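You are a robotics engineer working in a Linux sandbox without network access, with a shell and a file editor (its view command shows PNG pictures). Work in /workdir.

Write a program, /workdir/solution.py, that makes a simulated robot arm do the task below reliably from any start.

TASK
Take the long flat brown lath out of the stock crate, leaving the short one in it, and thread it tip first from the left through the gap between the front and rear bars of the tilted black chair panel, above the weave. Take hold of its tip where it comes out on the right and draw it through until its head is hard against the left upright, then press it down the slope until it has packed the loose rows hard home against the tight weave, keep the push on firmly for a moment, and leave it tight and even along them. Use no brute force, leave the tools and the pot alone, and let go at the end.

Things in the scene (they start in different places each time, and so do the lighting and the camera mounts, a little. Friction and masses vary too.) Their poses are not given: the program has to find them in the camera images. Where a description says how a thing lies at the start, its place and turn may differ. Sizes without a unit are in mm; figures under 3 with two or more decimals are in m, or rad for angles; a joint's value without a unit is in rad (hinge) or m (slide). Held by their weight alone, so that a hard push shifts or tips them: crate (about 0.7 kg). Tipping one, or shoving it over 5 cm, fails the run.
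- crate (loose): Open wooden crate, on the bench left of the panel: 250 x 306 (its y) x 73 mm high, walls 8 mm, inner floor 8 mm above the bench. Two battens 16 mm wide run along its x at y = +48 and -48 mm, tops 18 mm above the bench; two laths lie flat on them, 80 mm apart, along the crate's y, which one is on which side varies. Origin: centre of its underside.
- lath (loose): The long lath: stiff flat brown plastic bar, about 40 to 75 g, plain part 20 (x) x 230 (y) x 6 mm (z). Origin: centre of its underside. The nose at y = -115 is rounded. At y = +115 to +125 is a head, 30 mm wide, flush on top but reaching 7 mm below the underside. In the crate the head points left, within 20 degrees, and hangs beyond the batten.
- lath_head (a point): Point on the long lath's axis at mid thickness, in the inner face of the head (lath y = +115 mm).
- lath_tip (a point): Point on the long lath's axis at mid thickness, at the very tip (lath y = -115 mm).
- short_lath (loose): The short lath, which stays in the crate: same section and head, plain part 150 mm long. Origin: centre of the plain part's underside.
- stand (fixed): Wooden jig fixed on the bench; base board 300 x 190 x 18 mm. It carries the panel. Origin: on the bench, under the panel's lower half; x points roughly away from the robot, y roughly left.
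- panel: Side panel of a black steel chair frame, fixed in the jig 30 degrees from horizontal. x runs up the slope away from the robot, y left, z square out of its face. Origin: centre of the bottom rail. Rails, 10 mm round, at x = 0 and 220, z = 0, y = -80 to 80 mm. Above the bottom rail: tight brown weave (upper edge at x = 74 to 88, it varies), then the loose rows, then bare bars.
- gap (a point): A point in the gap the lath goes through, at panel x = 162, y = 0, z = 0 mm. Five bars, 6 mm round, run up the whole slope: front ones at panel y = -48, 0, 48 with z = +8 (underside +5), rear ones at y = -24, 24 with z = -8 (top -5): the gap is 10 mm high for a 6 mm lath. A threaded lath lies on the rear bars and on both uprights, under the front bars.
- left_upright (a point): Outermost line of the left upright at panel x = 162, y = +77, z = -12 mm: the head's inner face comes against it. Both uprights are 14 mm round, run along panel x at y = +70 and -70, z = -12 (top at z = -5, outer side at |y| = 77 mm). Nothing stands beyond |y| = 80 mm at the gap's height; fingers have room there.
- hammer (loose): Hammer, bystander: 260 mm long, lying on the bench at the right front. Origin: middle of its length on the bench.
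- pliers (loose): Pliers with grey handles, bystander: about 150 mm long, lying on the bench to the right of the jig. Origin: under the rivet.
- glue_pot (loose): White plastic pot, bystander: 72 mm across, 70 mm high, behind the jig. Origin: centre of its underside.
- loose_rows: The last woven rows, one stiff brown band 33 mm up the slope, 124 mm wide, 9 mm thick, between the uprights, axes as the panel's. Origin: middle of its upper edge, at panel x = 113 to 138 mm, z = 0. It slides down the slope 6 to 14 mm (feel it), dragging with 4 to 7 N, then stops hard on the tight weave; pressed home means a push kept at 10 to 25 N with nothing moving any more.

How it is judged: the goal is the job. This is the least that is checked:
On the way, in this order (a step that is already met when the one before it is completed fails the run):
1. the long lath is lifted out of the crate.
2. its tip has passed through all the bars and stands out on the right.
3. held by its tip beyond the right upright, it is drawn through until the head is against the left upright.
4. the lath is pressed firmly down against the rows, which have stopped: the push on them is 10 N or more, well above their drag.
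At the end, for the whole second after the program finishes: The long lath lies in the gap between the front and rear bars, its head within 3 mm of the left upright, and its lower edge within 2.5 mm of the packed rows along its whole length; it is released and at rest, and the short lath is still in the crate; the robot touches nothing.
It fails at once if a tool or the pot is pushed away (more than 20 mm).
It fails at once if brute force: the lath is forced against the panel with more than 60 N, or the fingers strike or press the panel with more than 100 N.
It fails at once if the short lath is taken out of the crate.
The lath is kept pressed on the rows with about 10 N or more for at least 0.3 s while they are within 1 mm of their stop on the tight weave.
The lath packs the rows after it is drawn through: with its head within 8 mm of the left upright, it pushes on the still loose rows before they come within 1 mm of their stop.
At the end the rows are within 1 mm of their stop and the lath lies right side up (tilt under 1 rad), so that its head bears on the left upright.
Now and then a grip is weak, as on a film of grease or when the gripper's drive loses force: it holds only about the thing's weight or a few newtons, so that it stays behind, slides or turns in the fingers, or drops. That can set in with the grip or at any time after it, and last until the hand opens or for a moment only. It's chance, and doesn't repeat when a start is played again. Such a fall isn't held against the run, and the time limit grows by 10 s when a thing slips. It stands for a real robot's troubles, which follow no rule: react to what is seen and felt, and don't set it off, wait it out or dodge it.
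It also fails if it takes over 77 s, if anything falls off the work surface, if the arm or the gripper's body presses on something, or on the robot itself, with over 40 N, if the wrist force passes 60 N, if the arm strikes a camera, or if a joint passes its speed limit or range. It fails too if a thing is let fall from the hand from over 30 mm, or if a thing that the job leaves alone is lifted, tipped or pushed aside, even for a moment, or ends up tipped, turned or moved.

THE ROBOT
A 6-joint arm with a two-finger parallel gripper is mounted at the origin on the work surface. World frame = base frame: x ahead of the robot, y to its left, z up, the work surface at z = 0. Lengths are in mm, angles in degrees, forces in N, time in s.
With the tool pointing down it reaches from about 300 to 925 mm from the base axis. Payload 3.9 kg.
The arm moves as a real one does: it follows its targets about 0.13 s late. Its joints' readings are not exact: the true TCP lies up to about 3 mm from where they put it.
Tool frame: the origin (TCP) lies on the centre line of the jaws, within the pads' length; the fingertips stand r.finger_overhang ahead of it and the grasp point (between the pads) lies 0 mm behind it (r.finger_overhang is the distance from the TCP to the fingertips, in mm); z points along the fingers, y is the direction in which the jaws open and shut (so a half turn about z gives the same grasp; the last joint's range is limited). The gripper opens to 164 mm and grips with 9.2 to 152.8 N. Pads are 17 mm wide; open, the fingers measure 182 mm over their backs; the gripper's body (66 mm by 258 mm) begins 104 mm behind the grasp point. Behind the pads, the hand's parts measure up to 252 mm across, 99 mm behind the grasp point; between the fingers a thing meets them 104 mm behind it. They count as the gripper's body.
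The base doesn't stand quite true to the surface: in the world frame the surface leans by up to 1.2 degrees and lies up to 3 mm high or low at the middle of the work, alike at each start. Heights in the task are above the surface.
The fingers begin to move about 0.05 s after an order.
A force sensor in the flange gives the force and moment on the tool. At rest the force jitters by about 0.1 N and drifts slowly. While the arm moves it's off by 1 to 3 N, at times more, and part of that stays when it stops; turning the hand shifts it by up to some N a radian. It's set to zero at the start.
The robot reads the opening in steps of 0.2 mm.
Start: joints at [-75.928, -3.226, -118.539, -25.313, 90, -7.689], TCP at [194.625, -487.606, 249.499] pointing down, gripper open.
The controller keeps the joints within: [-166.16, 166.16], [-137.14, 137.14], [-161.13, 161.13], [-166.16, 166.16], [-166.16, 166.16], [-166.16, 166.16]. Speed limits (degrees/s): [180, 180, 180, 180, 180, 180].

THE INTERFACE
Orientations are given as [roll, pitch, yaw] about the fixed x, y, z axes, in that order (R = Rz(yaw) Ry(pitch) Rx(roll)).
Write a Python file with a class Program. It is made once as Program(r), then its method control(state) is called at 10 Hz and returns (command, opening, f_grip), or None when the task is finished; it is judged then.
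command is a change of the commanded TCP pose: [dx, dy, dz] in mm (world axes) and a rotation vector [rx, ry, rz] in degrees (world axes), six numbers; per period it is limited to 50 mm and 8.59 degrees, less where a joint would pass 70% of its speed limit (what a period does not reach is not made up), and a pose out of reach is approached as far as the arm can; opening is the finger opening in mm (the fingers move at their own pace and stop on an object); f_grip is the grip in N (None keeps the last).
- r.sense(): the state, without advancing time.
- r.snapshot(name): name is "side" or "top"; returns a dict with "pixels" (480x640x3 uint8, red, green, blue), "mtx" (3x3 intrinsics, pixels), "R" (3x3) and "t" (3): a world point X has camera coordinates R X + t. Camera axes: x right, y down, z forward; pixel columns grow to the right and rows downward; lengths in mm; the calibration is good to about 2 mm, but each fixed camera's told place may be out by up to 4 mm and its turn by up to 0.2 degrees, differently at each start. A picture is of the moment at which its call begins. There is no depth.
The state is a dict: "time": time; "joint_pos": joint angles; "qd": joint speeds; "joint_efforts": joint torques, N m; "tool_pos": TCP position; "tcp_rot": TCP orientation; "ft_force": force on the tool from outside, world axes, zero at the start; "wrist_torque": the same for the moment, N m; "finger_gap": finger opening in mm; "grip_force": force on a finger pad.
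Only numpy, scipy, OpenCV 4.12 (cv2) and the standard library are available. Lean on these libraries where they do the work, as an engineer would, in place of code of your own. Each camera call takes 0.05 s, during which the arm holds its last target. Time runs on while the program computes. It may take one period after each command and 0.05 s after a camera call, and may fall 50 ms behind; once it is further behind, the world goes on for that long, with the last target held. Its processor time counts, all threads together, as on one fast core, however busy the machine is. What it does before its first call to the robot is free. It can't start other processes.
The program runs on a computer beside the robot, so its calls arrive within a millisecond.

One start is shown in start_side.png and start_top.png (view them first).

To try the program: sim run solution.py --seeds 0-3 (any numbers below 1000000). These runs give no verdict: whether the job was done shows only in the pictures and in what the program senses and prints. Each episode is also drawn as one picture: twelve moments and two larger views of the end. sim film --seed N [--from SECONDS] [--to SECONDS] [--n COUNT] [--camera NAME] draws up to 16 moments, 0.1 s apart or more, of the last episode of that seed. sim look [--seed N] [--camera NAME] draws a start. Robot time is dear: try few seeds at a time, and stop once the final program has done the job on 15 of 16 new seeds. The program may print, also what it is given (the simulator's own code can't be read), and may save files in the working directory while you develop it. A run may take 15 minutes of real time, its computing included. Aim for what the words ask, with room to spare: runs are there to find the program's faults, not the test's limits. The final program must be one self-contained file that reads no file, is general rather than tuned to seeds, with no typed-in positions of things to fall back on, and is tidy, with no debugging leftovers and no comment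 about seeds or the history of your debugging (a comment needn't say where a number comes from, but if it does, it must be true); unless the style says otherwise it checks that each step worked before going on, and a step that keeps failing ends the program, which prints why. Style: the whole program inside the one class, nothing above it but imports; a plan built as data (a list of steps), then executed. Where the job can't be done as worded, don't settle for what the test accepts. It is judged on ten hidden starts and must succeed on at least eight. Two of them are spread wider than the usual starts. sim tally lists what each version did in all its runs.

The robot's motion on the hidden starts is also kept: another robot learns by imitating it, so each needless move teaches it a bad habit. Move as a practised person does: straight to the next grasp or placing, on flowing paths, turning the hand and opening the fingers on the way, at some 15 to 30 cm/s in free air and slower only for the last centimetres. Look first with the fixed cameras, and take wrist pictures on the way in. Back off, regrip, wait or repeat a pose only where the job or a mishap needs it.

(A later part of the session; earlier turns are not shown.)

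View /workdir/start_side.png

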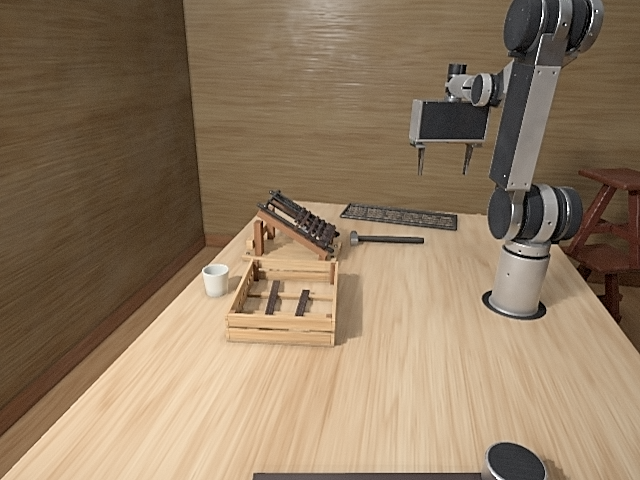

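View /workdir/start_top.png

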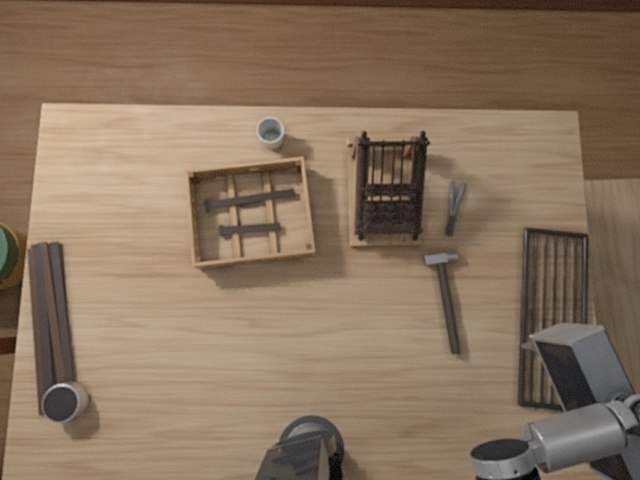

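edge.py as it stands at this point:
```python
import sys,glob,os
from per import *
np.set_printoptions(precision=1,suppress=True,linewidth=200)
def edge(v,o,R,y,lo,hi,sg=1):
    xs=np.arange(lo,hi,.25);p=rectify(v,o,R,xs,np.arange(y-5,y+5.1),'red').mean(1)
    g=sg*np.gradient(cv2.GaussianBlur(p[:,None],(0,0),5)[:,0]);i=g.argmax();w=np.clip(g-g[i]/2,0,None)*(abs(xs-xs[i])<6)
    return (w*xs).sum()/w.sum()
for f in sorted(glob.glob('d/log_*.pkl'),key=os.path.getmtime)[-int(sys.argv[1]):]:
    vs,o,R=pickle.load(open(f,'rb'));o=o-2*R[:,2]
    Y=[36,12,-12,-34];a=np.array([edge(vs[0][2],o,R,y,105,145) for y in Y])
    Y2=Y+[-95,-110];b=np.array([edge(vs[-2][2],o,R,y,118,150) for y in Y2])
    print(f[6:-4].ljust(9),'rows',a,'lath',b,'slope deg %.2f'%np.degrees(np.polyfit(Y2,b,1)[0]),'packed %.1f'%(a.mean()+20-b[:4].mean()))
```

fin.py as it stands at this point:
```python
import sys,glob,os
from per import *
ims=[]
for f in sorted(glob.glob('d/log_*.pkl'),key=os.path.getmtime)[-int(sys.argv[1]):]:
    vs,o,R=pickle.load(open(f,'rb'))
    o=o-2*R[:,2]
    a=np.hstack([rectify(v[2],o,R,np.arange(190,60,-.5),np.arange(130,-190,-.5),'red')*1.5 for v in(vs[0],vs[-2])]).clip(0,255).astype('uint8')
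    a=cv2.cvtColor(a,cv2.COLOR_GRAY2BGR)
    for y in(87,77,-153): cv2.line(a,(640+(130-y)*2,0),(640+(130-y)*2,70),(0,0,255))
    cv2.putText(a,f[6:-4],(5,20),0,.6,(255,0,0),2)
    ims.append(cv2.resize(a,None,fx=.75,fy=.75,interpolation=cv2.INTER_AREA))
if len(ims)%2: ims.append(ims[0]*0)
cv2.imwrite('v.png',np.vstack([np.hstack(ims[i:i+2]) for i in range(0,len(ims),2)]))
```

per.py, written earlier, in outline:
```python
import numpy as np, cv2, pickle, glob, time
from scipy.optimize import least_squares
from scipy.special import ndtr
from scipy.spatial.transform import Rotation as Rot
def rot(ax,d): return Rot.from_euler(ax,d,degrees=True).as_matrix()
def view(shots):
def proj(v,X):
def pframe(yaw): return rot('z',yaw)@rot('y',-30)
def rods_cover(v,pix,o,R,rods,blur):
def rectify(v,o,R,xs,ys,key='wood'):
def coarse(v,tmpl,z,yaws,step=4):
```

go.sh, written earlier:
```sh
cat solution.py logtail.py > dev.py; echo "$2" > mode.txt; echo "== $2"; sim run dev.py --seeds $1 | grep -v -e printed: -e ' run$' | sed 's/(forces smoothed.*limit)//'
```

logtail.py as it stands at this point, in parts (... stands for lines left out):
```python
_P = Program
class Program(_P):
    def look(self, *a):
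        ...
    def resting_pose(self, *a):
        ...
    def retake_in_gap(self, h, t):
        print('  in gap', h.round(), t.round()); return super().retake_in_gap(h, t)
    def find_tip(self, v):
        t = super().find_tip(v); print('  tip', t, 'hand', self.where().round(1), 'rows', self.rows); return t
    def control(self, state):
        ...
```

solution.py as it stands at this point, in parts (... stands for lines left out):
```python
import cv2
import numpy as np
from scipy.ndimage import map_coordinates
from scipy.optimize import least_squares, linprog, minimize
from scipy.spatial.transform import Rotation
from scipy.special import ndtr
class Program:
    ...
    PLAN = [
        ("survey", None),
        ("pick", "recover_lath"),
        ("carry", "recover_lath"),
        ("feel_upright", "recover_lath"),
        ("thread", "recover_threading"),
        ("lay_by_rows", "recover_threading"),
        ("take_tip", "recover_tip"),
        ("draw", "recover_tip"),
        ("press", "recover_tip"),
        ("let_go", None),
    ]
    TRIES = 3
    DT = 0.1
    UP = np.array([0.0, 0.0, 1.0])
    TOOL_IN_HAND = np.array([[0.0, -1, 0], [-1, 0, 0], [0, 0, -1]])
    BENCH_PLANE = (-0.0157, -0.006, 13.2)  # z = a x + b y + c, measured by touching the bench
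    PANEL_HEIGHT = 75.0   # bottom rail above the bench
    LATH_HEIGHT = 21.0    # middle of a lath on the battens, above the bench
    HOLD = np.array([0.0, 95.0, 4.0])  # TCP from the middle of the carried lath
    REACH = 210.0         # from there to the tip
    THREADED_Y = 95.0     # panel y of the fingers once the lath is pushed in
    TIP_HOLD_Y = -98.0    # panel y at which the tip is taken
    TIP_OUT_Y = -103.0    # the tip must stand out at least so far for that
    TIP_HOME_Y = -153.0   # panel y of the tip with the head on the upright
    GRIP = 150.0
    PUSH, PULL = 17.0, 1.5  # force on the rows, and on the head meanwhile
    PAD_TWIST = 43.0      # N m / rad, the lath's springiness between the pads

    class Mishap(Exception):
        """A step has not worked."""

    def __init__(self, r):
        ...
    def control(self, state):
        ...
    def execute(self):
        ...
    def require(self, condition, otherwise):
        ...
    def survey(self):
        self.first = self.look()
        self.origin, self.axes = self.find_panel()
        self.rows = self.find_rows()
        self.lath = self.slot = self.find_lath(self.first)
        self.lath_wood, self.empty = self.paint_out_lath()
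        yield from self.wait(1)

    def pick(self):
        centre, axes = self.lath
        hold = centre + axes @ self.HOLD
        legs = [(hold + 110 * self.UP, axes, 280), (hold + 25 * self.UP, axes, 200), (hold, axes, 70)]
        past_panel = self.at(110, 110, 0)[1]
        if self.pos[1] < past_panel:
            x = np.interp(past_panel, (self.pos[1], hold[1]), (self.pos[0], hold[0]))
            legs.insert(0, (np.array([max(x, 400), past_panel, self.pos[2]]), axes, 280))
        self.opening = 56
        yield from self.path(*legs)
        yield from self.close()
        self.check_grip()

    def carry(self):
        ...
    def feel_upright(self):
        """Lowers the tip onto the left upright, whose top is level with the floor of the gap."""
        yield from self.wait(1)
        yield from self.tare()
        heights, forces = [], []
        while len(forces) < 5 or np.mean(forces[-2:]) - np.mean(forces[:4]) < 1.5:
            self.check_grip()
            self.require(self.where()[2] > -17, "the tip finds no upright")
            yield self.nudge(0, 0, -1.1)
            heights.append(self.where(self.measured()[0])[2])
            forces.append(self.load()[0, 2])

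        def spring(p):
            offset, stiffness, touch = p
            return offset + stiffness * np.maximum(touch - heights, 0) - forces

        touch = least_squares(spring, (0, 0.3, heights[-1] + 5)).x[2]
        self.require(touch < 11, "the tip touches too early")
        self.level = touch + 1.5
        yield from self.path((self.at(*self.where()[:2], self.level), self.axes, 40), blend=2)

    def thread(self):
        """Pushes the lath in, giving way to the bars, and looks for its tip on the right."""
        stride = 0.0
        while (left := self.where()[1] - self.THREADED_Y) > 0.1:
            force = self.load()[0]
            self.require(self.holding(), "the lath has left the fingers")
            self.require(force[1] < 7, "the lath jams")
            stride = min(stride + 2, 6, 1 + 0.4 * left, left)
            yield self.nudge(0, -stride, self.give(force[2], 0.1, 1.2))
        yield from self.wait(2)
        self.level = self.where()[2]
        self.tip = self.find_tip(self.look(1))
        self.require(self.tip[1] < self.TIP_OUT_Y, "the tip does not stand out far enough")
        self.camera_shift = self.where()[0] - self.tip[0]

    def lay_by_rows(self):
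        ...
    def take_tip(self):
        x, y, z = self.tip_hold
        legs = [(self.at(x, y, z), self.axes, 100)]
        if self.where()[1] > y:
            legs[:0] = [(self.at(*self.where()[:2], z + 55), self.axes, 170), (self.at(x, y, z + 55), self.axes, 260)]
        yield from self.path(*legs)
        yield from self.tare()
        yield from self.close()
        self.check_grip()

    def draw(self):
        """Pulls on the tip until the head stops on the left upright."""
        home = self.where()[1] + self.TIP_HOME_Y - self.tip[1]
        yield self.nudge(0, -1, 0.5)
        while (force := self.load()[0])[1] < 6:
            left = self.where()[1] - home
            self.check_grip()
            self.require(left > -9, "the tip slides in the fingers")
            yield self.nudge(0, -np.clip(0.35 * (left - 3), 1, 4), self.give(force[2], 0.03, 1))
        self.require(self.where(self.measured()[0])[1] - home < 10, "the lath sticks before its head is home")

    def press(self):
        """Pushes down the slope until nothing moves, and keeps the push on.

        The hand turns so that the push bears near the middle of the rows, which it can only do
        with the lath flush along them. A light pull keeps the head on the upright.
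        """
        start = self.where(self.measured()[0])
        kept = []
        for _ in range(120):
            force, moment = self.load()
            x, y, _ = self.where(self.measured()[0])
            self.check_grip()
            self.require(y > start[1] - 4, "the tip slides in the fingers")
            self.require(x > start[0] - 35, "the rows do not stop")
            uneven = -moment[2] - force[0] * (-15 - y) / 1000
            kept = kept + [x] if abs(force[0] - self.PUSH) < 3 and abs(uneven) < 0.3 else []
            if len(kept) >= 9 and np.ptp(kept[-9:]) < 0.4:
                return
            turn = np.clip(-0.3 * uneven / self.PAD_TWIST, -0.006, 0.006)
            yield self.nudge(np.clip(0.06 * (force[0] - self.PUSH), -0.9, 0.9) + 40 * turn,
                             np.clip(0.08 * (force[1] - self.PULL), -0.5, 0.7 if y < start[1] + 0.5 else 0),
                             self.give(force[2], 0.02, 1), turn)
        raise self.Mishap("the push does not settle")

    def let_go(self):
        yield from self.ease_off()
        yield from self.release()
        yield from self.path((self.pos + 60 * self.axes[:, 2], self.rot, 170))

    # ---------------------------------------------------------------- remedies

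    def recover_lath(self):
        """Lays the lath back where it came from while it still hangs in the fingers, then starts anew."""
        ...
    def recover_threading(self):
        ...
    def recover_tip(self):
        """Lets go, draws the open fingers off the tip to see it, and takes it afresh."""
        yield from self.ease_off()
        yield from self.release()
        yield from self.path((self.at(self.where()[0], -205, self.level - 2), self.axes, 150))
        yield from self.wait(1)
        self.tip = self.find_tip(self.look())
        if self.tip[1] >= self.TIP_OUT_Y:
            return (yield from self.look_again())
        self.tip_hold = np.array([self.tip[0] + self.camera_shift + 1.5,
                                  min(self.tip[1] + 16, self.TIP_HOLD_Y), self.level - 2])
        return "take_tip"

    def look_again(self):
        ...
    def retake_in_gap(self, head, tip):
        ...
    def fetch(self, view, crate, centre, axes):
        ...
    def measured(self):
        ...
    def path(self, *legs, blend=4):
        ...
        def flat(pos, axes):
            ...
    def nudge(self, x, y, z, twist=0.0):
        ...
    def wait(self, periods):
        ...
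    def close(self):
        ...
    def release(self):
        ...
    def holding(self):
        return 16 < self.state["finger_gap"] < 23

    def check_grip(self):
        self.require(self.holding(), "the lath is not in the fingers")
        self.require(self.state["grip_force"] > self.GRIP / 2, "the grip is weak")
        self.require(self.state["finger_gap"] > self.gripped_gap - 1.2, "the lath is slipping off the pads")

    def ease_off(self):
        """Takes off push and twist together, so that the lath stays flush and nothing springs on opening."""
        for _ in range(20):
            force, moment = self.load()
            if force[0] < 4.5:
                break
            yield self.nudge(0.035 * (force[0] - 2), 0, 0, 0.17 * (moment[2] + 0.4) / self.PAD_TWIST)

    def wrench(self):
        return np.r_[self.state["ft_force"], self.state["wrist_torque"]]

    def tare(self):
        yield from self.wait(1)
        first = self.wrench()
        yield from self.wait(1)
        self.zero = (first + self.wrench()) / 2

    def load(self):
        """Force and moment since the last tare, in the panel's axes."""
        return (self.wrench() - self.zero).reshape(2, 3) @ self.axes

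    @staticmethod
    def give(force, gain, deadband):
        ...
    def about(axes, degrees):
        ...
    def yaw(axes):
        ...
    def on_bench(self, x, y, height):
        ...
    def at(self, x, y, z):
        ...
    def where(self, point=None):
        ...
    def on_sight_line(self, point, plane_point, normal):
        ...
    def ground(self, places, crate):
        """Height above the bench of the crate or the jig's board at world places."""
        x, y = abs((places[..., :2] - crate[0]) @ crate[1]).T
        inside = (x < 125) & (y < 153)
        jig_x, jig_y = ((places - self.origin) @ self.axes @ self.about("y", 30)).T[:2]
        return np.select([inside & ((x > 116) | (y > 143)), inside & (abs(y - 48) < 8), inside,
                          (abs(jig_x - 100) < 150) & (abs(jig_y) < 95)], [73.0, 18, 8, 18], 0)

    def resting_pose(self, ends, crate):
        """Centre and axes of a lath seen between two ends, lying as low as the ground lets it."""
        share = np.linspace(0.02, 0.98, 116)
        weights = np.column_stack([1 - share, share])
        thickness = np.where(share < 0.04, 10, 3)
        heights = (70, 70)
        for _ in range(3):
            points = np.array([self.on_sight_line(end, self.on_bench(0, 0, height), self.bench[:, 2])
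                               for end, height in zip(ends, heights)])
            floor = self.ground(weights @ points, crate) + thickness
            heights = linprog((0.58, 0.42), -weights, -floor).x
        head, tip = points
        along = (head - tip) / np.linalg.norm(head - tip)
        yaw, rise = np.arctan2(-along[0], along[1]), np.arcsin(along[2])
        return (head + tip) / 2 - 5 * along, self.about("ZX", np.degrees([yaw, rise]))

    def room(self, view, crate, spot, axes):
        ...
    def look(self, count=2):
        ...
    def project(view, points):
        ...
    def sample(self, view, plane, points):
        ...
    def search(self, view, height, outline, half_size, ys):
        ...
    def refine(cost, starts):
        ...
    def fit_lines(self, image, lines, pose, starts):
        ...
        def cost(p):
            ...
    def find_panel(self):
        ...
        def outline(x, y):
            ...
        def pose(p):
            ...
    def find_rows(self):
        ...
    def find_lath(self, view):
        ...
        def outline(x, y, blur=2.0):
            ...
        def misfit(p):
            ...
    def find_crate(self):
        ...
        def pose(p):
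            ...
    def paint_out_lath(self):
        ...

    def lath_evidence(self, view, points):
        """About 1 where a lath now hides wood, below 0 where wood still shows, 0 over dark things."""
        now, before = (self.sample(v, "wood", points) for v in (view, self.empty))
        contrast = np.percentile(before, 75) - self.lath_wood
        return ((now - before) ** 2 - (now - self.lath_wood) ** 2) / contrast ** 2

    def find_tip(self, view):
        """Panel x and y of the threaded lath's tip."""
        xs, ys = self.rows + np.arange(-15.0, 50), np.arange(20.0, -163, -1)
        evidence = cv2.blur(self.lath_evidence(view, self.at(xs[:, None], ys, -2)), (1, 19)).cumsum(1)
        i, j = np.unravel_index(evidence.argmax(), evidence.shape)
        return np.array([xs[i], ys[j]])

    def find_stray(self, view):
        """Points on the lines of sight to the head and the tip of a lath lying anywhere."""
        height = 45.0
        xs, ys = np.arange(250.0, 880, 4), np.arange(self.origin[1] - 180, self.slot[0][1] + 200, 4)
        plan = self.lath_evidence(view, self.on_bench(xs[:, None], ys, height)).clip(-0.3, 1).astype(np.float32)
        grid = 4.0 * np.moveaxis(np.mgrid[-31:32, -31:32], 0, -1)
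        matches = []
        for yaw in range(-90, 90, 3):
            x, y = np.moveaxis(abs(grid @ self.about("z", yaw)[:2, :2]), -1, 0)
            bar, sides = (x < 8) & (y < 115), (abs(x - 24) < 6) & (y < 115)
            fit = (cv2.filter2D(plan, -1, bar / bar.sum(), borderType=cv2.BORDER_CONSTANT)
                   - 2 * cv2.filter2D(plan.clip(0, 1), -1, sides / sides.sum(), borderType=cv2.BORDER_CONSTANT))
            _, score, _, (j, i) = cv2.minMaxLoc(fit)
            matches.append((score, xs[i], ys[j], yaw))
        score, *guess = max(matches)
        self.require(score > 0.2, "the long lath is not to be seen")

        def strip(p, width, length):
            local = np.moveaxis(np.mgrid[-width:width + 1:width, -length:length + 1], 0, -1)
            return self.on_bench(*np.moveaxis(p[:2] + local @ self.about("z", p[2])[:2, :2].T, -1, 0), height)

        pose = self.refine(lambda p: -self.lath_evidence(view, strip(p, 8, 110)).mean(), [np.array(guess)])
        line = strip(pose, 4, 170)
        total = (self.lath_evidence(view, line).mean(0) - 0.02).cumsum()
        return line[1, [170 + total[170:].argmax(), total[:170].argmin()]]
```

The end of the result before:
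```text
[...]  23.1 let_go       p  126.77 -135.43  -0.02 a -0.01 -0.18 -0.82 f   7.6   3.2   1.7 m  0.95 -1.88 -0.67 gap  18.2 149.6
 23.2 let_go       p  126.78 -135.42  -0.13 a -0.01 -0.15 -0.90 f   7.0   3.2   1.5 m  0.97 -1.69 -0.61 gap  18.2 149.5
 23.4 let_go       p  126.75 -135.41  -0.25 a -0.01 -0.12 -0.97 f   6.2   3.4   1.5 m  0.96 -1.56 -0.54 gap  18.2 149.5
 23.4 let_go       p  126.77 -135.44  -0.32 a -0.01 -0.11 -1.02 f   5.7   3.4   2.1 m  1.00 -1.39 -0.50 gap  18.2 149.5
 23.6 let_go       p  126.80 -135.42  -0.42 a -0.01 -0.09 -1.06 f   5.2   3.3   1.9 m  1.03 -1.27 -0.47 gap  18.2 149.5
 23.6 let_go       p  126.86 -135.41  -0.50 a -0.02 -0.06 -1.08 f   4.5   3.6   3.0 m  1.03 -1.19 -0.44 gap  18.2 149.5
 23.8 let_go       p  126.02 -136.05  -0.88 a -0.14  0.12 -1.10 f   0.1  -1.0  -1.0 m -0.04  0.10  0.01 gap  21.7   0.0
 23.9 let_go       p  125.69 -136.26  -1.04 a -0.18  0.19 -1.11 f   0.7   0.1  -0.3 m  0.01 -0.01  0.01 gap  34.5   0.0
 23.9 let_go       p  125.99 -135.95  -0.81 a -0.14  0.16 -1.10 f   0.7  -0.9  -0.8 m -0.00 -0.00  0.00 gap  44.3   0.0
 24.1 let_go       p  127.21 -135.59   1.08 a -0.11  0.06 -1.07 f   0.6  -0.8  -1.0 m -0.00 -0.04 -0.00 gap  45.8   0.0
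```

```bash
cd /workdir; python3 - <<'E'
s=open('solution.py').read()
a=s.index("    def ease_off");b=s.index("    def wrench")
s=s[:a]+'''    def ease_off(self):
        """Takes off push and twist together, so that the lath stays flush and nothing springs on opening."""
        for _ in range(20):
            push = self.load()[0, 0]
            if push < 4.5:
                break
            yield self.nudge(0.04 * push, 0, 0, -0.3 * self.unevenness() / self.PAD_TWIST)

    def unevenness(self):
        """Moment of the push about its ideal place, just right of the rows' middle (N m)."""
        force, moment = self.load()
        return -moment[2] - force[0] * (-10 - self.where()[1]) / 1000

'''+s[b:]
s=s.replace("""            force, moment = self.load()
            x, y, _ =""","""            force, uneven = self.load()[0], self.unevenness()
            x, y, _ =""").replace("            uneven = -moment[2] - force[0] * (-15 - y) / 1000\n","")
s=s.replace("PUSH, PULL = 17.0","PUSH, PULL = 18.0").replace("abs(uneven) < 0.3","abs(uneven) < 0.35")
open('solution.py','w').write(s)
s=open('logtail.py').read()
s=s.replace("    def resting_pose","    def let_go(self):\n        if 'photo' in self._m: self.look(4)\n        yield from super().let_go()\n    def resting_pose")
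open('logtail.py','w').write(s)
s=open('edge.py').read()
s+='''    if len(sys.argv)>2:
        c=np.array([edge(vs[-3][2],o,R,y,118,150) for y in Y2]);print('   final - held',b-c)
'''
open('edge.py','w').write(s)
E
sh go.sh 22-25 "photo"; python3 edge.py 4 1; python3 fin.py 4; for f in $(ls -t d/log*txt | head -2); do echo; grep -B3 -m18 let_go $f; done
```

View /workdir/v.png

```text
== photo
seed 22: ran (26.2 s)
  peaks : {'wrist_N': 16.5, 'joint_speed': 0.32}
    d/log_505_97
      tip [ 143. -113.] hand [145.   95.    1.5] rows 121.0
    The lath is threaded, drawn home and packed.
    j3 min (-141, 'take_tip')
seed 23: ran (26.5 s)
  peaks : {'wrist_N': 19.23, 'joint_speed': 0.33}
    d/log_443_157
      tip [ 151. -114.] hand [152.   95.    3.7] rows 128.0
    The lath is threaded, drawn home and packed.
    j3 min (-147, 'take_tip')
seed 24: ran (29.0 s)
  peaks : {'wrist_N': 17.42, 'joint_speed': 0.44}
    d/log_472_197
      tip [ 146. -104.] hand [146.   95.    2.7] rows 122.0
    18.4 s, press: the grip is weak
      tip [ 132. -154.] hand [ 136.5 -205.     0.7] rows 122.0
    The lath is threaded, drawn home and packed.
    j3 min (-144, 'take_tip')
seed 25: ran (31.55 s, 0.35 s of it while the program computed)
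  peaks : {'wrist_N': 2.75, 'joint_speed': 0.35}
    d/log_417_253
      tip [149. -94.] hand [148.   95.    0.8] rows 124.0
    13.2 s, thread: the tip does not stand out far enough
      in gap [143. 124.  -2.] [ 154. -109.   -2.]
      tip [ 145. -101.] hand [148.   95.    0.8] rows 124.0
    21.5 s, thread: the tip does not stand out far enough
      in gap [144. 123.  -2.] [ 145. -106.   -2.]
      tip [145. -97.] hand [148.   95.    0.8] rows 124.0
    29.9 s, thread: the tip does not stand out far enough
    Giving up: thread cannot be done
    j3 min (-150, 'carry')
seed 22 drawn, picture: /workdir/pics/film_55_22.png
seed 23 drawn, picture: /workdir/pics/film_55_23.png
seed 24 drawn, picture: /workdir/pics/film_55_24.png
seed 25 drawn, picture: /workdir/pics/film_55_25.png
505_97    rows [118.4 118.8 108.4 118.1] lath [132.3 134.  133.  133.3 132.2 132. ] slope deg 0.40 packed 2.8
   final - held [0.2 0.7 0.5 0.1 0.4 0.4]
443_157   rows [125.2 125.8 124.9 126.3] lath [135.8 136.2 135.9 136.6 136.2 136.3] slope deg -0.13 packed 9.4
   final - held [ 0.  -0.1 -1.1 -0.1  0.4  0.1]
472_197   rows [119.1 119.8 120.1 119.7] lath [131.8 132.4 132.4 134.6 132.6 132.4] slope deg -0.17 packed 6.9
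   final - held [-0.  -0.1  1.4  0.3  0.4  0.6]
417_253   rows [121.3 120.8 122.  121.6] lath [146.7 121.7 122.2 122.  145.3 120.9] slope deg 1.26 packed 13.3
   final - held [ 0.3 -0.1  0.   0.  -0.3 -1. ]


 24.4 press        p  126.02 -138.35   2.58 a  0.02 -0.55  3.06 f  16.1   2.3  -2.9 m  0.17 -4.40 -2.01 gap  18.2 153.9
 24.6 press        p  126.00 -138.36   2.60 a  0.01 -0.56  3.10 f  16.8   1.6  -2.9 m  0.10 -4.50 -2.05 gap  18.2 154.0
 24.6 press        p  125.97 -138.32   2.56 a  0.01 -0.57  3.14 f  17.0   1.2  -3.1 m  0.03 -4.58 -2.07 gap  18.2 154.1
 24.8 let_go       p  125.95 -138.33   2.54 a  0.01 -0.57  3.18 f  17.3   1.4  -2.8 m  0.03 -4.62 -2.10 gap  18.2 154.2
 25.1 let_go       p  126.00 -138.32   2.55 a  0.01 -0.58  3.24 f  17.3   1.5  -2.9 m  0.05 -4.65 -2.14 gap  18.2 154.4
 25.1 let_go       p  126.02 -138.37   2.55 a  0.01 -0.58  3.23 f  17.7   1.8  -2.8 m  0.05 -4.66 -2.15 gap  18.2 154.4
 25.2 let_go       p  126.07 -138.37   2.42 a  0.03 -0.56  3.23 f  16.7   2.7  -1.7 m  0.36 -4.39 -2.11 gap  18.2 154.3
 25.4 let_go       p  126.34 -138.34   2.25 a  0.06 -0.53  3.25 f  14.2   2.2  -0.6 m  0.37 -3.74 -2.04 gap  18.2 154.0
 25.4 let_go       p  126.56 -138.29   2.01 a  0.07 -0.49  3.27 f  12.3   2.6   0.3 m  0.53 -3.28 -2.00 gap  18.2 153.9
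 25.6 let_go       p  126.66 -138.36   1.82 a  0.07 -0.43  3.25 f  11.2   2.9   0.2 m  0.58 -2.96 -1.92 gap  18.2 153.6
 25.6 let_go       p  126.76 -138.35   1.61 a  0.08 -0.38  3.11 f   9.5   3.6   0.3 m  0.63 -2.63 -1.77 gap  18.2 153.1
 25.8 let_go       p  126.88 -138.37   1.46 a  0.08 -0.34  2.95 f   9.0   3.3   0.7 m  0.63 -2.34 -1.63 gap  18.2 152.6
 25.9 let_go       p  126.93 -138.40   1.31 a  0.08 -0.30  2.75 f   8.1   3.4   0.8 m  0.68 -2.06 -1.45 gap  18.2 152.1
 25.9 let_go       p  127.06 -138.39   1.18 a  0.08 -0.26  2.58 f   7.0   3.3   0.7 m  0.69 -1.81 -1.31 gap  18.2 151.7
 26.1 let_go       p  127.08 -138.43   1.03 a  0.07 -0.22  2.42 f   5.9   3.2   1.0 m  0.75 -1.58 -1.14 gap  18.2 151.4
 26.1 let_go       p  127.18 -138.46   0.98 a  0.07 -0.20  2.27 f   5.3   3.5   0.4 m  0.72 -1.39 -1.02 gap  18.2 151.1
 26.2 let_go       p  127.18 -138.48   0.86 a  0.07 -0.17  2.13 f   4.5   3.2   0.7 m  0.72 -1.19 -0.89 gap  18.2 150.8
 26.4 let_go       p  127.19 -138.55   0.75 a  0.05 -0.12  2.02 f   4.2   4.3   0.4 m  0.96 -1.08 -0.82 gap  18.2 150.7
 26.4 let_go       p  126.57 -139.25   0.63 a -0.09  0.03  1.97 f  -0.7   0.1   0.3 m -0.06  0.05  0.01 gap  21.7   0.0
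 26.6 let_go       p  126.33 -139.67   0.64 a -0.15  0.09  1.97 f  -0.3   0.7   0.5 m  0.01 -0.01  0.01 gap  34.5   0.0
 26.6 let_go       p  126.33 -139.66   0.61 a -0.14  0.10  1.94 f  -0.2   0.5   0.5 m -0.01 -0.02  0.01 gap  44.3   0.0
```

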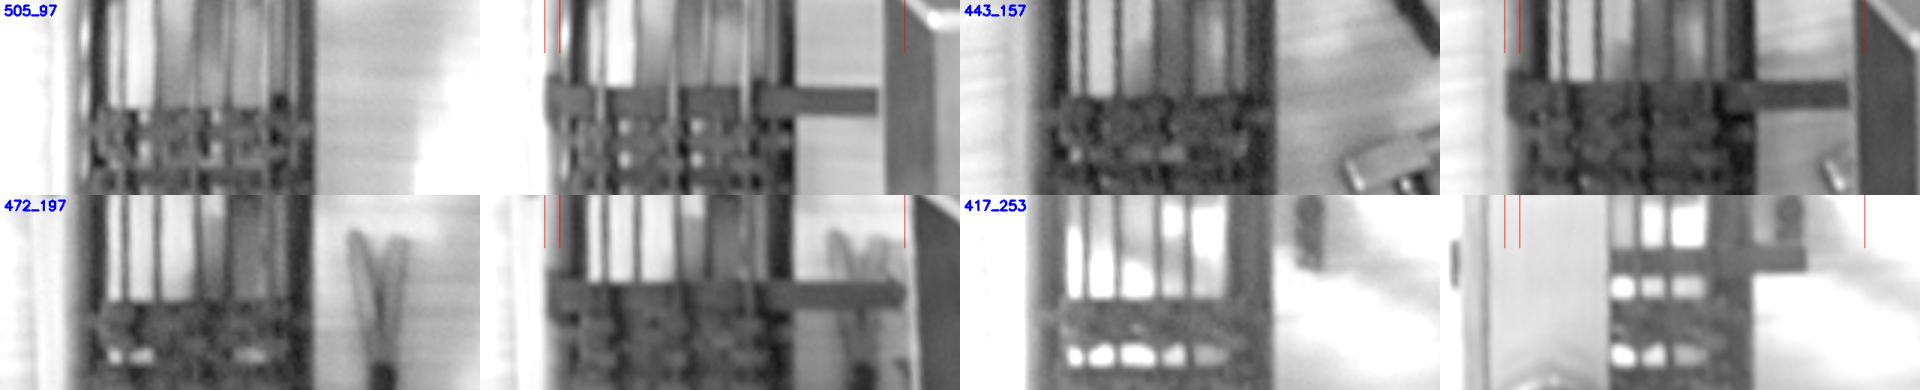

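```bash
cd /workdir; python3 - <<'E'
s=open('solution.py').read()
a=s.index("    def find_tip");b=s.index("    def find_stray")
s=s[:a]+'''    def find_tip(self, view):
        """Panel x and y of the threaded lath's tip, from how far it hides the first picture."""
        xs, ys = self.rows + np.arange(-15.0, 50), np.arange(20.0, -163, -1)
        evidence = cv2.blur(self.lath_evidence(view, self.at(xs[:, None], ys, -2)), (1, 19))
        x = xs[evidence.cumsum(1).max(1).argmax()]
        strip = self.at(x + np.array([-19, -5, 0, 5, 19])[:, None], ys, -2)
        evidence = np.zeros(len(ys))
        for plane in ("red", "wood"):
            now, before = (self.sample(v, plane, strip) for v in (view, self.first))
            light = np.clip((now[[0, 4]].sum(0) + 20) / (abs(before[[0, 4]].sum(0)) + 20), 0.5, 1.3)
            lath = np.median(now[1:4, ys > -45])
            evidence += ((now[1:4] - light * before[1:4]) ** 2 - (now[1:4] - lath) ** 2).mean(0)
        evidence = evidence.clip(-300, 300) * (ys < -84)
        return np.array([x, ys[evidence.cumsum().argmax()]])

'''+s[b:]
open('solution.py','w').write(s)
E
cat > t2.py <<'E'
import pickle,glob,os,numpy as np,cv2
from solution import Program
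from per import rectify
class R:
    def sense(s): return dict(tool_pos=[0,0,0],tcp_rot=[180,0,0],finger_gap=1)
    def snapshot(s,n): return s.v
r=R();ims=[]
for f in sorted(glob.glob('d/log*.pkl'),key=os.path.getmtime):
    vs,o,A=pickle.load(open(f,'rb'));r.v=vs[0][2];P=Program(r);next(P.survey())
    L=[l.split() for l in open(f[:-3]+'txt')]
    dr=[float(l[4]) for l in L if l[1]=='draw'];pr=[float(l[4]) for l in L if l[1]=='press']
    truth=-153+dr[0]-pr[1] if pr else 0
    out=[]
    for t,_,v in vs[1:-2]:
        st=[l[1] for l in L if float(l[0])<=t][-1]
        out.append((st,P.find_tip(v).tolist()))
    print(f[6:-4].ljust(9),'%.0f'%truth,out)
E
python3 t2.py
```

```text
456_-2    -112 [('lay_on_rows', [143.0, -110.0])]
449_167   -114 [('lay_on_rows', [145.0, -112.0])]
482_162   -114 [('lay_on_rows', [149.0, -113.0])]
452_141   -114 [('lay_on_rows', [146.0, -113.0])]
467_185   -115 [('pick', [111.0, 20.0]), ('lay_by_rows', [149.0, -116.0])]
413_80    -115 [('pick', [119.0, 20.0]), ('thread', [160.0, -114.0])]
410_154   -116 [('lay_by_rows', [147.0, -115.0])]
399_227   -114 [('thread', [146.0, 20.0]), ('thread', [142.0, -113.0])]
484_100   -116 [('lay_by_rows', [142.0, -114.0])]
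443_105   -114 [('lay_by_rows', [154.0, -112.0]), ('press', [128.0, -151.0])]
466_118   -116 [('lay_by_rows', [153.0, -115.0])]
435_20    -112 [('lay_by_rows', [150.0, -111.0])]
464_76    -116 [('lay_by_rows', [145.0, -113.0]), ('take_tip', [129.0, -115.0])]
505_97    -116 [('lay_by_rows', [143.0, -113.0]), ('let_go', [123.0, -155.0])]
443_157   -115 [('lay_by_rows', [151.0, -114.0]), ('let_go', [127.0, -162.0])]
472_197   -113 [('lay_by_rows', [146.0, -112.0]), ('press', [132.0, -151.0]), ('press', [124.0, -162.0])]
417_253   0 [('thread', [149.0, -107.0]), ('thread', [149.0, -111.0]), ('thread', [145.0, -113.0]), ('thread', [145.0, -113.0]), ('thread', [145.0, -113.0])]
```

```bash
cd /workdir; python3 - <<'E'
s=open('solution.py').read()
def rep(a,b,n=1):
    global s
    assert s.count(a)==n,(a,s.count(a)); s=s.replace(a,b)
rep('''    def find_tip(self, view):
        """Panel x and y of the threaded lath's tip, from how far it hides the first picture."""
        xs, ys = self.rows + np.arange(-15.0, 50), np.arange(20.0, -163, -1)''','''    def find_tip(self, view, expected_y):
        """Panel x and y of the threaded lath's tip, from how far it hides the first picture.

        Where the background looks like the lath, the expected y decides.
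        """
        xs, ys = self.rows + np.arange(-15.0, 50), np.arange(20.0, self.TIP_HOME_Y - 1, -1)''')
rep("evidence = evidence.clip(-300, 300) * (ys < -84)","evidence = (evidence.clip(-300, 300) + 120 * np.sign(ys - expected_y)) * (ys < -84)")
rep("self.find_tip(self.look(1))","self.find_tip(self.look(1), self.THREADED_Y - self.REACH)")
rep('''        yield from self.ease_off()
        yield from self.release()
        yield from self.path((self.at(self.where()[0], -205''','''        expected_y = self.tip[1] + self.where()[1] - self.tip_hold[1]
        yield from self.ease_off()
        yield from self.release()
        yield from self.path((self.at(self.where()[0], -205''')
rep("self.find_tip(self.look())","self.find_tip(self.look(), expected_y)")
rep("- home < 10","- home < 12")
rep("left > -9","left > -10")
rep('''        yield from self.wait(1)
        yield from self.tare()
        heights''','''        yield from self.wait(1)
        yield from self.arrive()
        heights''')
rep('''        yield from self.tare()
        yield from self.close()''','''        yield from self.arrive()
        yield from self.close()''')
rep('''    def load(self):''','''    def arrive(self):
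        """Tares at the commanded pose, first making up for any way that a joint's limit has cut short."""
        yield from self.tare()
        if np.linalg.norm(self.measured()[0] - self.pos) > 2.5:
            goal = (self.pos, self.rot, 50)
            self.pos, self.rot = self.measured()
            yield from self.path(goal)
            yield from self.tare()

    def load(self):''')
rep('''            legs.insert(0, (np.array([max(x, 400), past_panel, self.pos[2]]), axes, 280))''','''            halfway = self.about("z", (self.yaw(self.rot) + self.yaw(axes)) / 2)
            legs.insert(0, (np.array([max(x, 400), past_panel, self.pos[2]]), halfway, 280))''')
rep("z + 55","z + 45",2)
open('solution.py','w').write(s)
s=open('logtail.py').read()
s=s.replace("find_tip(self, v)","find_tip(self, *v)").replace("find_tip(v)","find_tip(*v)")
open('logtail.py','w').write(s)
E
sed -i 's/P.find_tip(v)/P.find_tip(v,-115 if st in ("thread","lay_by_rows","lay_on_rows") else -153)/' t2.py; python3 t2.py | tail -7
sh go.sh 25 ""; sh go.sh 26-27 "carry 13 30"; sh go.sh 28-29 "carry 19 30"; sh go.sh 30 "feel_upright 12 30"
```

```text
466_118   -116 [('lay_by_rows', [153.0, -115.0])]
435_20    -112 [('lay_by_rows', [150.0, -111.0])]
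464_76    -116 [('lay_by_rows', [145.0, -113.0]), ('take_tip', [129.0, -115.0])]
505_97    -116 [('lay_by_rows', [143.0, -113.0]), ('let_go', [123.0, -153.0])]
443_157   -115 [('lay_by_rows', [151.0, -114.0]), ('let_go', [127.0, -153.0])]
472_197   -113 [('lay_by_rows', [146.0, -112.0]), ('press', [132.0, -151.0]), ('press', [124.0, -153.0])]
417_253   0 [('thread', [149.0, -111.0]), ('thread', [149.0, -112.0]), ('thread', [145.0, -113.0]), ('thread', [145.0, -113.0]), ('thread', [145.0, -113.0])]
== 
seed 25: ran (25.6 s)
  peaks : {'wrist_N': 18.43, 'joint_speed': 0.35}
    d/log_417_253
      tip [ 149. -111.] hand [148.   95.    0.8] rows 124.0
    The lath is threaded, drawn home and packed.
    j3 min (-150, 'carry')
seed 25 drawn, picture: /workdir/pics/film_56_25.png
== carry 13 30
seed 26: ran (41.48 s, 0.47 s of it while the program computed)
  peaks : {'wrist_N': 17.46, 'joint_speed': 0.38}
    d/log_468_56
      inject at 6.6
    6.7 s, carry: the grip is weak
      rest [558. 279.  56.] yaw 15 rise -17.1
      rest [522. 355.  24.] yaw -8 rise -0.5
      tip [ 146. -113.] hand [149.   95.    3.7] rows 125.0
    The lath is threaded, drawn home and packed.
    j3 min (-146, 'take_tip')
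seed 27: ran (41.97 s, 0.47 s of it while the program computed)
  peaks : {'wrist_N': 18.08, 'joint_speed': 0.31}
    d/log_532_196
      inject at 6.3
    6.4 s, carry: the grip is weak
      rest [623. 117.  60.] yaw -12 rise -19.4
      rest [584. 205.  24.] yaw -7 rise -0.5
      tip [ 150. -112.] hand [150.   95.    6.7] rows 126.0
    The lath is threaded, drawn home and packed.
    j3 min (-133, 'pick')
seed 26 drawn, picture: /workdir/pics/film_58_26.png
seed 27 drawn, picture: /workdir/pics/film_58_27.png
== carry 19 30
seed 28: stopped at 13.56 s: the arm or the gripper's body pressed on something with over 40 N (gripper body/arm wrist3 on panel_c3) (13.56 s, 0.21 s of it while the program computed)
  peaks : {'wrist_N': 50.49, 'joint_speed': 0.4}
    d/log_445_-35
      inject at 7.2
    7.3 s, carry: the grip is weak
      rest [602. 144.  21.] yaw -31 rise -4.6
seed 29: ran (45.84 s, 0.44 s of it while the program computed)
  peaks : {'wrist_N': 17.0, 'joint_speed': 0.38}
    d/log_511_21
      inject at 7.2
    7.3 s, carry: the grip is weak
      rest [628. 253.  53.] yaw -34 rise -16.7
      rest [541. 314.  24.] yaw -1 rise -0.4
      tip [ 141. -110.] hand [141.   95.    3.3] rows 117.0
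    The lath is threaded, drawn home and packed.
    j3 min (-141, 'let_go')
seed 28 drawn, picture: /workdir/pics/film_60_28.png
seed 29 drawn, picture: /workdir/pics/film_60_29.png
== feel_upright 12 30
seed 30: ran (49.94 s, 0.44 s of it while the program computed)
  peaks : {'wrist_N': 17.47, 'joint_speed': 0.48}
    d/log_353_222
      inject at 8.2
    8.3 s, feel_upright: the grip is weak
      rest [492. -70.  12.] yaw -65 rise 0.8
      rest [504. 171.  25.] yaw -9 rise -0.5
      tip [ 155. -111.] hand [152.   95.    3.8] rows 128.0
    The lath is threaded, drawn home and packed.
    j3 min (-161, 'carry')
seed 30 drawn, picture: /workdir/pics/film_61_30.png
```

```bash
cd /workdir; awk '($2=="carry"||$2=="feel_upright"||$2=="thread"||$2=="take_tip") && ($1>28 || $1<8.3) && NR%2==0' d/log_353_222.txt | cut -c1-100; python3 - <<'E'
import pickle,numpy as np
from scipy.optimize import least_squares
vs,o,A=pickle.load(open('d/log_353_222.pkl','rb'));print(o,np.degrees(np.arctan2(A[1,0],A[0,0])))
L=pickle.load(open('d/probe.pkl','rb'))
q=np.radians([s['joint_pos'] for p,s in L]);X=np.array([s['tool_pos'] for p,s in L])
r=X[:,0]*np.cos(q[:,0])+X[:,1]*np.sin(q[:,0])
a=q[:,1];b=q[:,1]-q[:,2];c=b-q[:,3]
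M=np.c_[np.ones(len(a)),np.sin(a),np.cos(a),np.sin(b),np.cos(b)]
for v in (r,X[:,2]):
    s=np.linalg.lstsq(M,v,rcond=None);print(s[0].round(1),np.std(M@s[0]-v))
print(np.degrees(c[:3]))
E
```

View /workdir/pics/film_60_28.png

```text
  4.8 carry        p  133.76  485.92 -134.58 a -2.70 29.90 -10.01 f   1.2   0.4   0.8 m  0.04  0.03 
  5.0 carry        p  133.56  485.68 -133.48 a -2.74 30.00 -10.00 f   0.5   0.8  -1.7 m  0.09 -0.05 
  5.2 carry        p  140.82  485.47 -119.37 a -2.76 30.06 -9.99 f  -0.8   1.5  -2.5 m  0.09 -0.01 -
  5.4 carry        p  156.97  485.43 -91.32 a -2.73 29.99 -10.00 f   0.7   0.3  -1.8 m  0.07 -0.04 -
  5.6 carry        p  172.59  481.49 -61.13 a -2.58 29.16 -9.74 f   1.7   1.7  -0.9 m  0.18 -0.09 -0
  5.8 carry        p  177.31  459.16 -37.26 a -2.47 25.64 -8.47 f   0.8   1.1  -0.6 m  0.19  0.09 -0
  6.0 carry        p  172.68  422.24 -18.96 a -2.17 19.90 -6.44 f   0.8   1.3  -0.3 m  0.13  0.42 -0
  6.2 carry        p  166.53  382.53  -1.54 a -1.65 13.70 -4.34 f  -0.3   0.4  -1.2 m  0.11  0.71 -0
  6.4 carry        p  160.64  342.34  15.98 a -0.99  7.42 -2.33 f  -0.0   1.7  -1.5 m  0.07  0.98  0
  6.6 carry        p  156.07  307.32  28.46 a -0.32  2.28 -0.74 f  -1.7   0.5  -0.4 m -0.04  1.34 -0
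  6.8 carry        p  158.78  285.97  25.51 a -0.10  0.44 -0.10 f  -0.1   0.1  -0.1 m -0.00  1.25 -0
  7.0 carry        p  159.51  275.35  17.05 a -0.08  0.25 -0.01 f  -0.5   0.6  -0.6 m -0.01  1.24  0
  7.2 feel_upright p  159.10  272.31  14.02 a -0.07  0.27  0.01 f  -0.5   1.3  -1.1 m  0.03  1.24 -0
  7.4 feel_upright p  158.92  272.01  13.72 a -0.07  0.29  0.01 f   0.0  -0.1   0.1 m  0.00 -0.01 -0
  7.6 feel_upright p  159.15  271.82  13.69 a -0.07  0.23  0.01 f   0.1  -0.0   0.1 m -0.00 -0.02 -0
  7.8 feel_upright p  159.18  271.65  13.27 a -0.06  0.21  0.00 f   0.4   0.3  -0.2 m -0.00 -0.01 -0
  8.0 feel_upright p  159.14  271.51  12.90 a -0.06  0.21 -0.00 f   0.1   0.4   0.0 m -0.02 -0.01  0
  8.2 feel_upright p  159.15  271.50  12.83 a -0.05  0.20 -0.00 f  -0.1   0.1   0.1 m  0.00 -0.01  0
 28.2 carry        p  167.47  338.90  15.61 a -1.17  7.34 -2.45 f  -0.1  -0.9   0.9 m  0.04 -0.26 -0
 28.4 carry        p  162.36  304.56  27.60 a -0.44  2.25 -0.73 f  -0.7  -1.2   1.5 m -0.07  0.01 -0
 28.6 carry        p  160.32  283.69  23.81 a -0.19  0.43 -0.09 f  -1.3  -0.9  -0.1 m -0.04  0.03 -0
 28.8 carry        p  159.86  273.91  15.70 a -0.14  0.27 -0.02 f  -0.6  -1.5  -0.7 m -0.03  0.00 -0
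 29.0 feel_upright p  159.39  271.75  13.13 a -0.08  0.29 -0.00 f  -0.6  -0.4  -0.4 m  0.01  0.01 -0
 29.2 feel_upright p  159.27  271.67  12.89 a -0.06  0.29  0.00 f  -0.1   0.0   0.2 m  0.01 -0.00  0
 29.4 feel_upright p  158.83  271.67  12.83 a -0.05  0.30 -0.00 f  -0.1   0.1   0.3 m -0.01 -0.00 -0
 29.6 feel_upright p  158.77  271.66  12.76 a -0.04  0.28 -0.00 f   0.1   0.0   0.5 m -0.01 -0.01  0
 29.8 feel_upright p  158.77  271.68  12.71 a -0.03  0.28 -0.00 f  -0.1   0.0   0.3 m -0.01 -0.02 -0
 30.0 feel_upright p  158.98  271.68  12.75 a -0.03  0.24 -0.00 f  -0.1   0.1  -0.1 m -0.00  0.01 -0
 30.2 feel_upright p  158.74  271.70  11.83 a -0.03  0.25  0.00 f   0.4   0.3   0.2 m -0.00 -0.00  0
 30.4 feel_upright p  157.94  271.68   9.55 a -0.02  0.34 -0.01 f   1.1   0.5   0.2 m -0.02 -0.01  0
 30.6 feel_upright p  157.21  271.61   7.32 a -0.02  0.40 -0.01 f   1.1   0.0   0.3 m  0.00  0.01 -0
 30.8 feel_upright p  157.38  271.53   5.14 a -0.02  0.39 -0.03 f   0.4   0.0   0.1 m -0.01  0.01  0
 31.0 feel_upright p  158.02  271.72   3.02 a -0.00  0.32 -0.02 f   1.0   0.5  -0.0 m -0.01  0.01  0
 31.2 feel_upright p  158.24  271.75   0.84 a -0.02  0.30 -0.01 f   0.6   0.5   0.8 m -0.04  0.06 -0
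 31.4 feel_upright p  158.30  271.77  -1.34 a -0.02  0.30 -0.01 f   1.0   1.1   1.1 m -0.06  0.11 -0
 31.6 feel_upright p  158.35  271.73  -3.53 a -0.03  0.29 -0.01 f   0.6   1.2   1.3 m -0.07  0.12 -0
 31.8 feel_upright p  158.42  271.66  -5.71 a -0.04  0.28 -0.01 f  -0.4   1.4   2.1 m -0.13  0.13 -0
 32.0 feel_upright p  158.66  271.70  -5.98 a -0.04  0.26 -0.01 f  -0.1   1.1   1.1 m -0.14  0.21 -0
 32.2 feel_upright p  158.91  271.85  -0.71 a -0.04  0.25 -0.00 f   0.3  -0.0   0.5 m -0.18  0.10 -0
 32.4 thread       p  158.64  271.61   2.24 a -0.04  0.26  0.02 f  -0.0   0.5  -0.2 m  0.03  0.02 -0
 32.6 thread       p  158.39  266.19   2.41 a -0.03  0.29  0.01 f   1.0   0.9  -0.1 m  0.04  0.02  0
 32.8 thread       p  158.33  254.89   2.40 a -0.04  0.30 -0.01 f   0.6   0.6  -0.2 m -0.01  0.02  0
 33.0 thread       p  158.96  242.79   2.46 a -0.05  0.24 -0.01 f   0.6   0.7  -0.0 m -0.02  0.03  0
 33.2 thread       p  159.23  230.84   2.46 a -0.04  0.23  0.00 f   0.8   1.0  -1.0 m -0.01  0.03  0
 33.4 thread       p  158.95  218.89   2.43 a -0.04  0.26 -0.00 f   0.8   1.2  -0.3 m -0.02  0.03  0
 33.6 thread       p  157.97  207.15   2.36 a -0.01  0.36 -0.01 f   0.4   0.8  -0.6 m -0.01  0.02  0
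 33.8 thread       p  156.82  195.46   2.26 a  0.01  0.46 -0.03 f   0.6   1.0  -0.7 m -0.02  0.05  0
 34.0 thread       p  157.80  183.21   2.34 a -0.01  0.37 -0.02 f   1.1   0.8  -0.2 m -0.03  0.01  0
 34.2 thread       p  158.27  171.07   2.38 a -0.02  0.33 -0.01 f   0.5   1.5  -0.8 m -0.02  0.03  0
 34.4 thread       p  158.42  159.01   2.38 a -0.03  0.31 -0.01 f   0.2   0.5  -0.2 m -0.02  0.01  0
 34.6 thread       p  158.47  147.01   2.39 a -0.03  0.31 -0.00 f   0.8   0.3  -0.1 m -0.02  0.01  0
 34.8 thread       p  158.54  134.97   2.42 a -0.03  0.30 -0.01 f   0.4   0.6   0.0 m -0.01  0.01  0
 35.0 thread       p  158.52  123.00   2.40 a -0.03  0.30 -0.01 f   0.7   0.4  -0.3 m -0.01  0.01  0
 35.2 thread       p  158.51  111.00   2.40 a -0.03  0.30 -0.01 f   0.7   0.9  -0.2 m -0.03  0.01  0
 35.4 thread       p  158.49  100.74   2.40 a -0.04  0.31 -0.01 f   1.0   0.2  -0.1 m -0.07  0.03  0
 35.6 thread       p  158.45   96.33   2.42 a -0.03  0.31 -0.01 f   0.9   0.1   0.2 m -0.05  0.00 -0
 36.9 take_tip     p  147.29   95.83   1.41 a -0.01  0.32 -0.02 f   1.3   0.1  -0.1 m -0.05 -0.05  0
 37.1 take_tip     p  147.01   95.53   7.93 a -0.00  0.39 -0.03 f   1.3   0.1  -1.3 m -0.02 -0.06  0
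 37.3 take_tip     p  146.52   90.11  27.84 a  0.06  0.44 -0.04 f   0.5   1.8  -0.2 m  0.11 -0.01  0
 37.5 take_tip     p  147.86   61.73  41.93 a  0.04  0.40 -0.00 f   0.8   1.4   0.5 m  0.08 -0.05  0
 37.7 take_tip     p  150.03   13.88  44.83 a -0.00  0.38  0.00 f  -0.0   0.8   0.8 m -0.04 -0.06  0
 37.9 take_tip     p  151.95  -37.56  44.95 a -0.01  0.38 -0.02 f   0.6   0.6   0.9 m -0.09 -0.08  0
 38.1 take_tip     p  153.42  -79.54  41.39 a -0.04  0.36 -0.03 f   0.7  -0.6   1.1 m -0.22 -0.07  0
 38.3 take_tip     p  153.35  -95.18  27.26 a  0.03  0.38 -0.04 f   0.6  -0.1   0.2 m -0.16 -0.07  0
 38.5 take_tip     p  153.26  -96.76  10.32 a  0.08  0.35 -0.08 f   1.1   0.2  -0.5 m -0.05 -0.04  0
 38.7 take_tip     p  154.01  -97.10   1.87 a  0.02  0.33 -0.04 f   1.0  -0.1   0.4 m -0.05 -0.08  0
 38.9 take_tip     p  154.53  -97.23   0.59 a -0.02  0.30 -0.01 f   0.0   0.2  -0.0 m  0.00  0.01 -0
 39.1 take_tip     p  154.81  -97.43   0.69 a -0.07  0.26  0.01 f   0.2   0.4  -0.2 m  0.03 -0.00 -0
 39.3 take_tip     p  151.91  -97.82   1.17 a -0.07  0.14  0.04 f   0.4   0.5  -0.1 m  0.00  0.03  0
 39.5 take_tip     p  148.86  -98.07   1.52 a -0.03  0.03  0.01 f   0.3  -0.2  -0.1 m  0.00  0.05 -0
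 39.7 take_tip     p  148.31  -98.09   1.59 a -0.02  0.01  0.00 f   0.0   0.1  -0.1 m -0.01 -0.00 -0
 39.9 take_tip     p  148.25  -98.04   1.59 a -0.01  0.00  0.00 f  -0.4   0.2  -0.1 m -0.00 -0.00  0
[ 353.79650417 -222.99053836   83.97557019] 2.1827851191206222
[219.  420.6  -1.  357.2  -1.2] 1.600887192020095
[-23.5  -1.8 422.3   1.2 354.6] 1.1883534620061318
[140.60513352 140.44879529 139.51859403]
```

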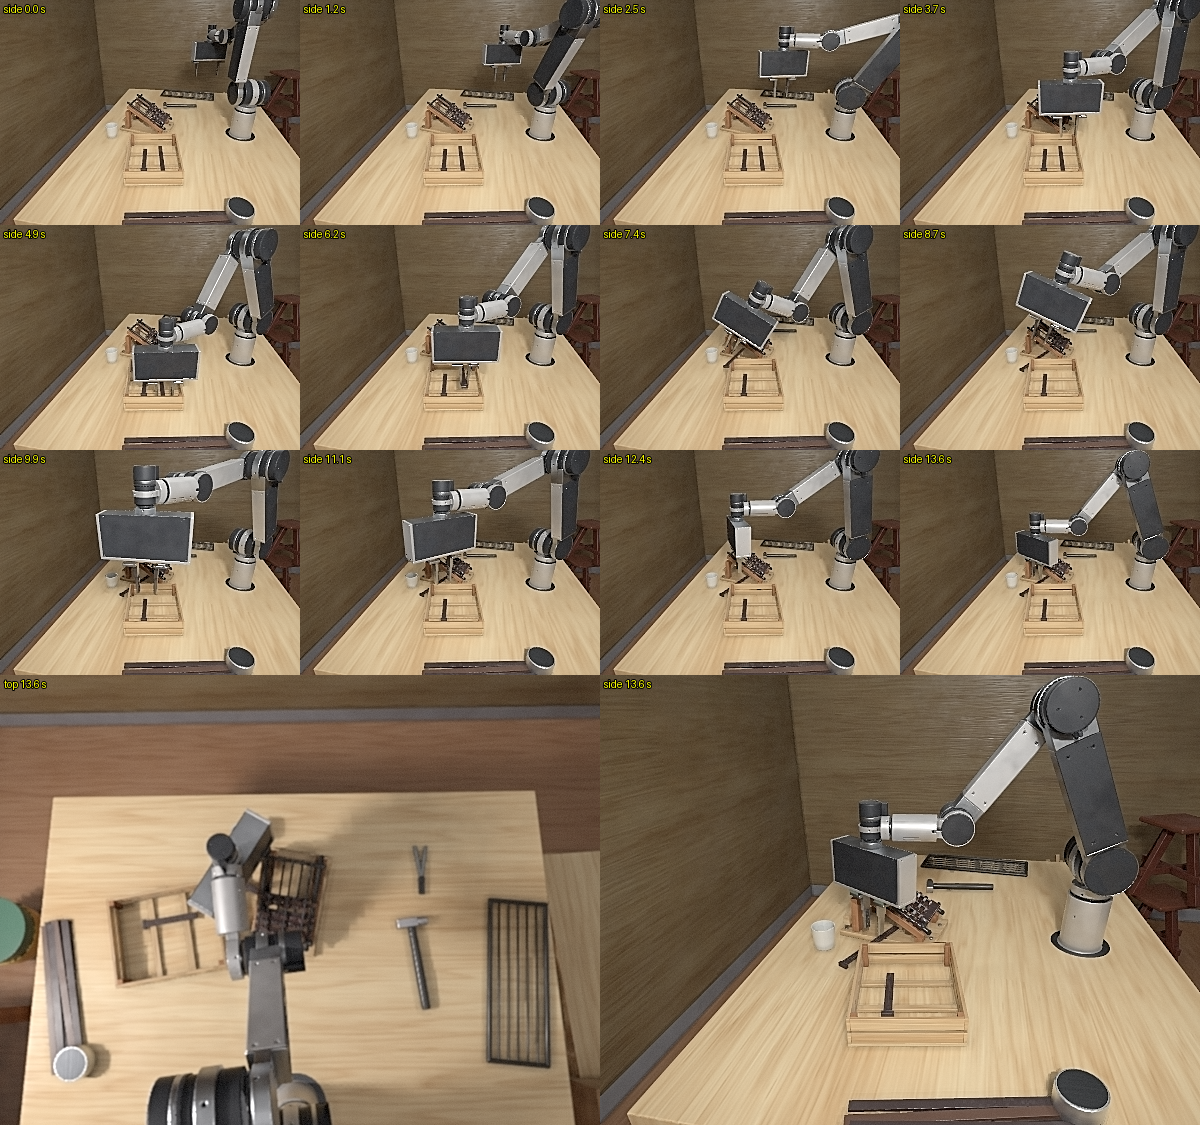

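```bash
cd /workdir; python3 - <<'E'
import pickle,numpy as np,glob
from scipy.spatial.transform import Rotation as Ro
def span(p,z,a):
    az=np.arctan2(p[1],p[0])
    w=p+a*z
    az=np.arctan2(w[1],w[0])-np.arcsin(70/np.hypot(w[0],w[1]))
    out=np.array([np.cos(az),np.sin(az),0]);r=w@out
    u=np.array([z[2],-(z@out)]);u/=np.linalg.norm(u)
    return np.linalg.norm(np.array([r,w[2]-(a-23.5)])-219*u)
j3=lambda d:-np.degrees(np.arccos((d*d-421**2-356**2)/(2*421*356)))
for f,obs in(('353_222',-161),('413_80',-155),('435_20',-153),('505_97',-141),('399_227',-155),('417_253',-150)):
    vs,o,A=pickle.load(open('d/log_%s.pkl'%f,'rb'))
    L=np.array([[float(x) for x in l.split()[3:6]+l.split()[7:10]] for l in open('d/log_%s.txt'%f)])
    print(f,obs,[round(min(j3(span(o+A@l[:3],(A@Ro.from_rotvec(l[3:],degrees=True).as_matrix())[:,2],a)) for l in L),1) for a in(300,320,340,360,380)])
E
```

```text
353_222 -161 [np.float64(-160.6), np.float64(-162.3), np.float64(-164.1), np.float64(-165.9), np.float64(-167.8)]
413_80 -155 [np.float64(-154.9), np.float64(-156.5), np.float64(-158.2), np.float64(-159.8), np.float64(-161.5)]
435_20 -153 [np.float64(-152.7), np.float64(-154.3), np.float64(-155.9), np.float64(-157.5), np.float64(-159.1)]
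505_97 -141 [np.float64(-141.1), np.float64(-142.7), np.float64(-144.3), np.float64(-146.0), np.float64(-147.6)]
399_227 -155 [np.float64(-154.9), np.float64(-156.5), np.float64(-158.2), np.float64(-159.9), np.float64(-161.6)]
417_253 -150 [np.float64(-149.2), np.float64(-150.9), np.float64(-152.5), np.float64(-154.1), np.float64(-155.8)]
```

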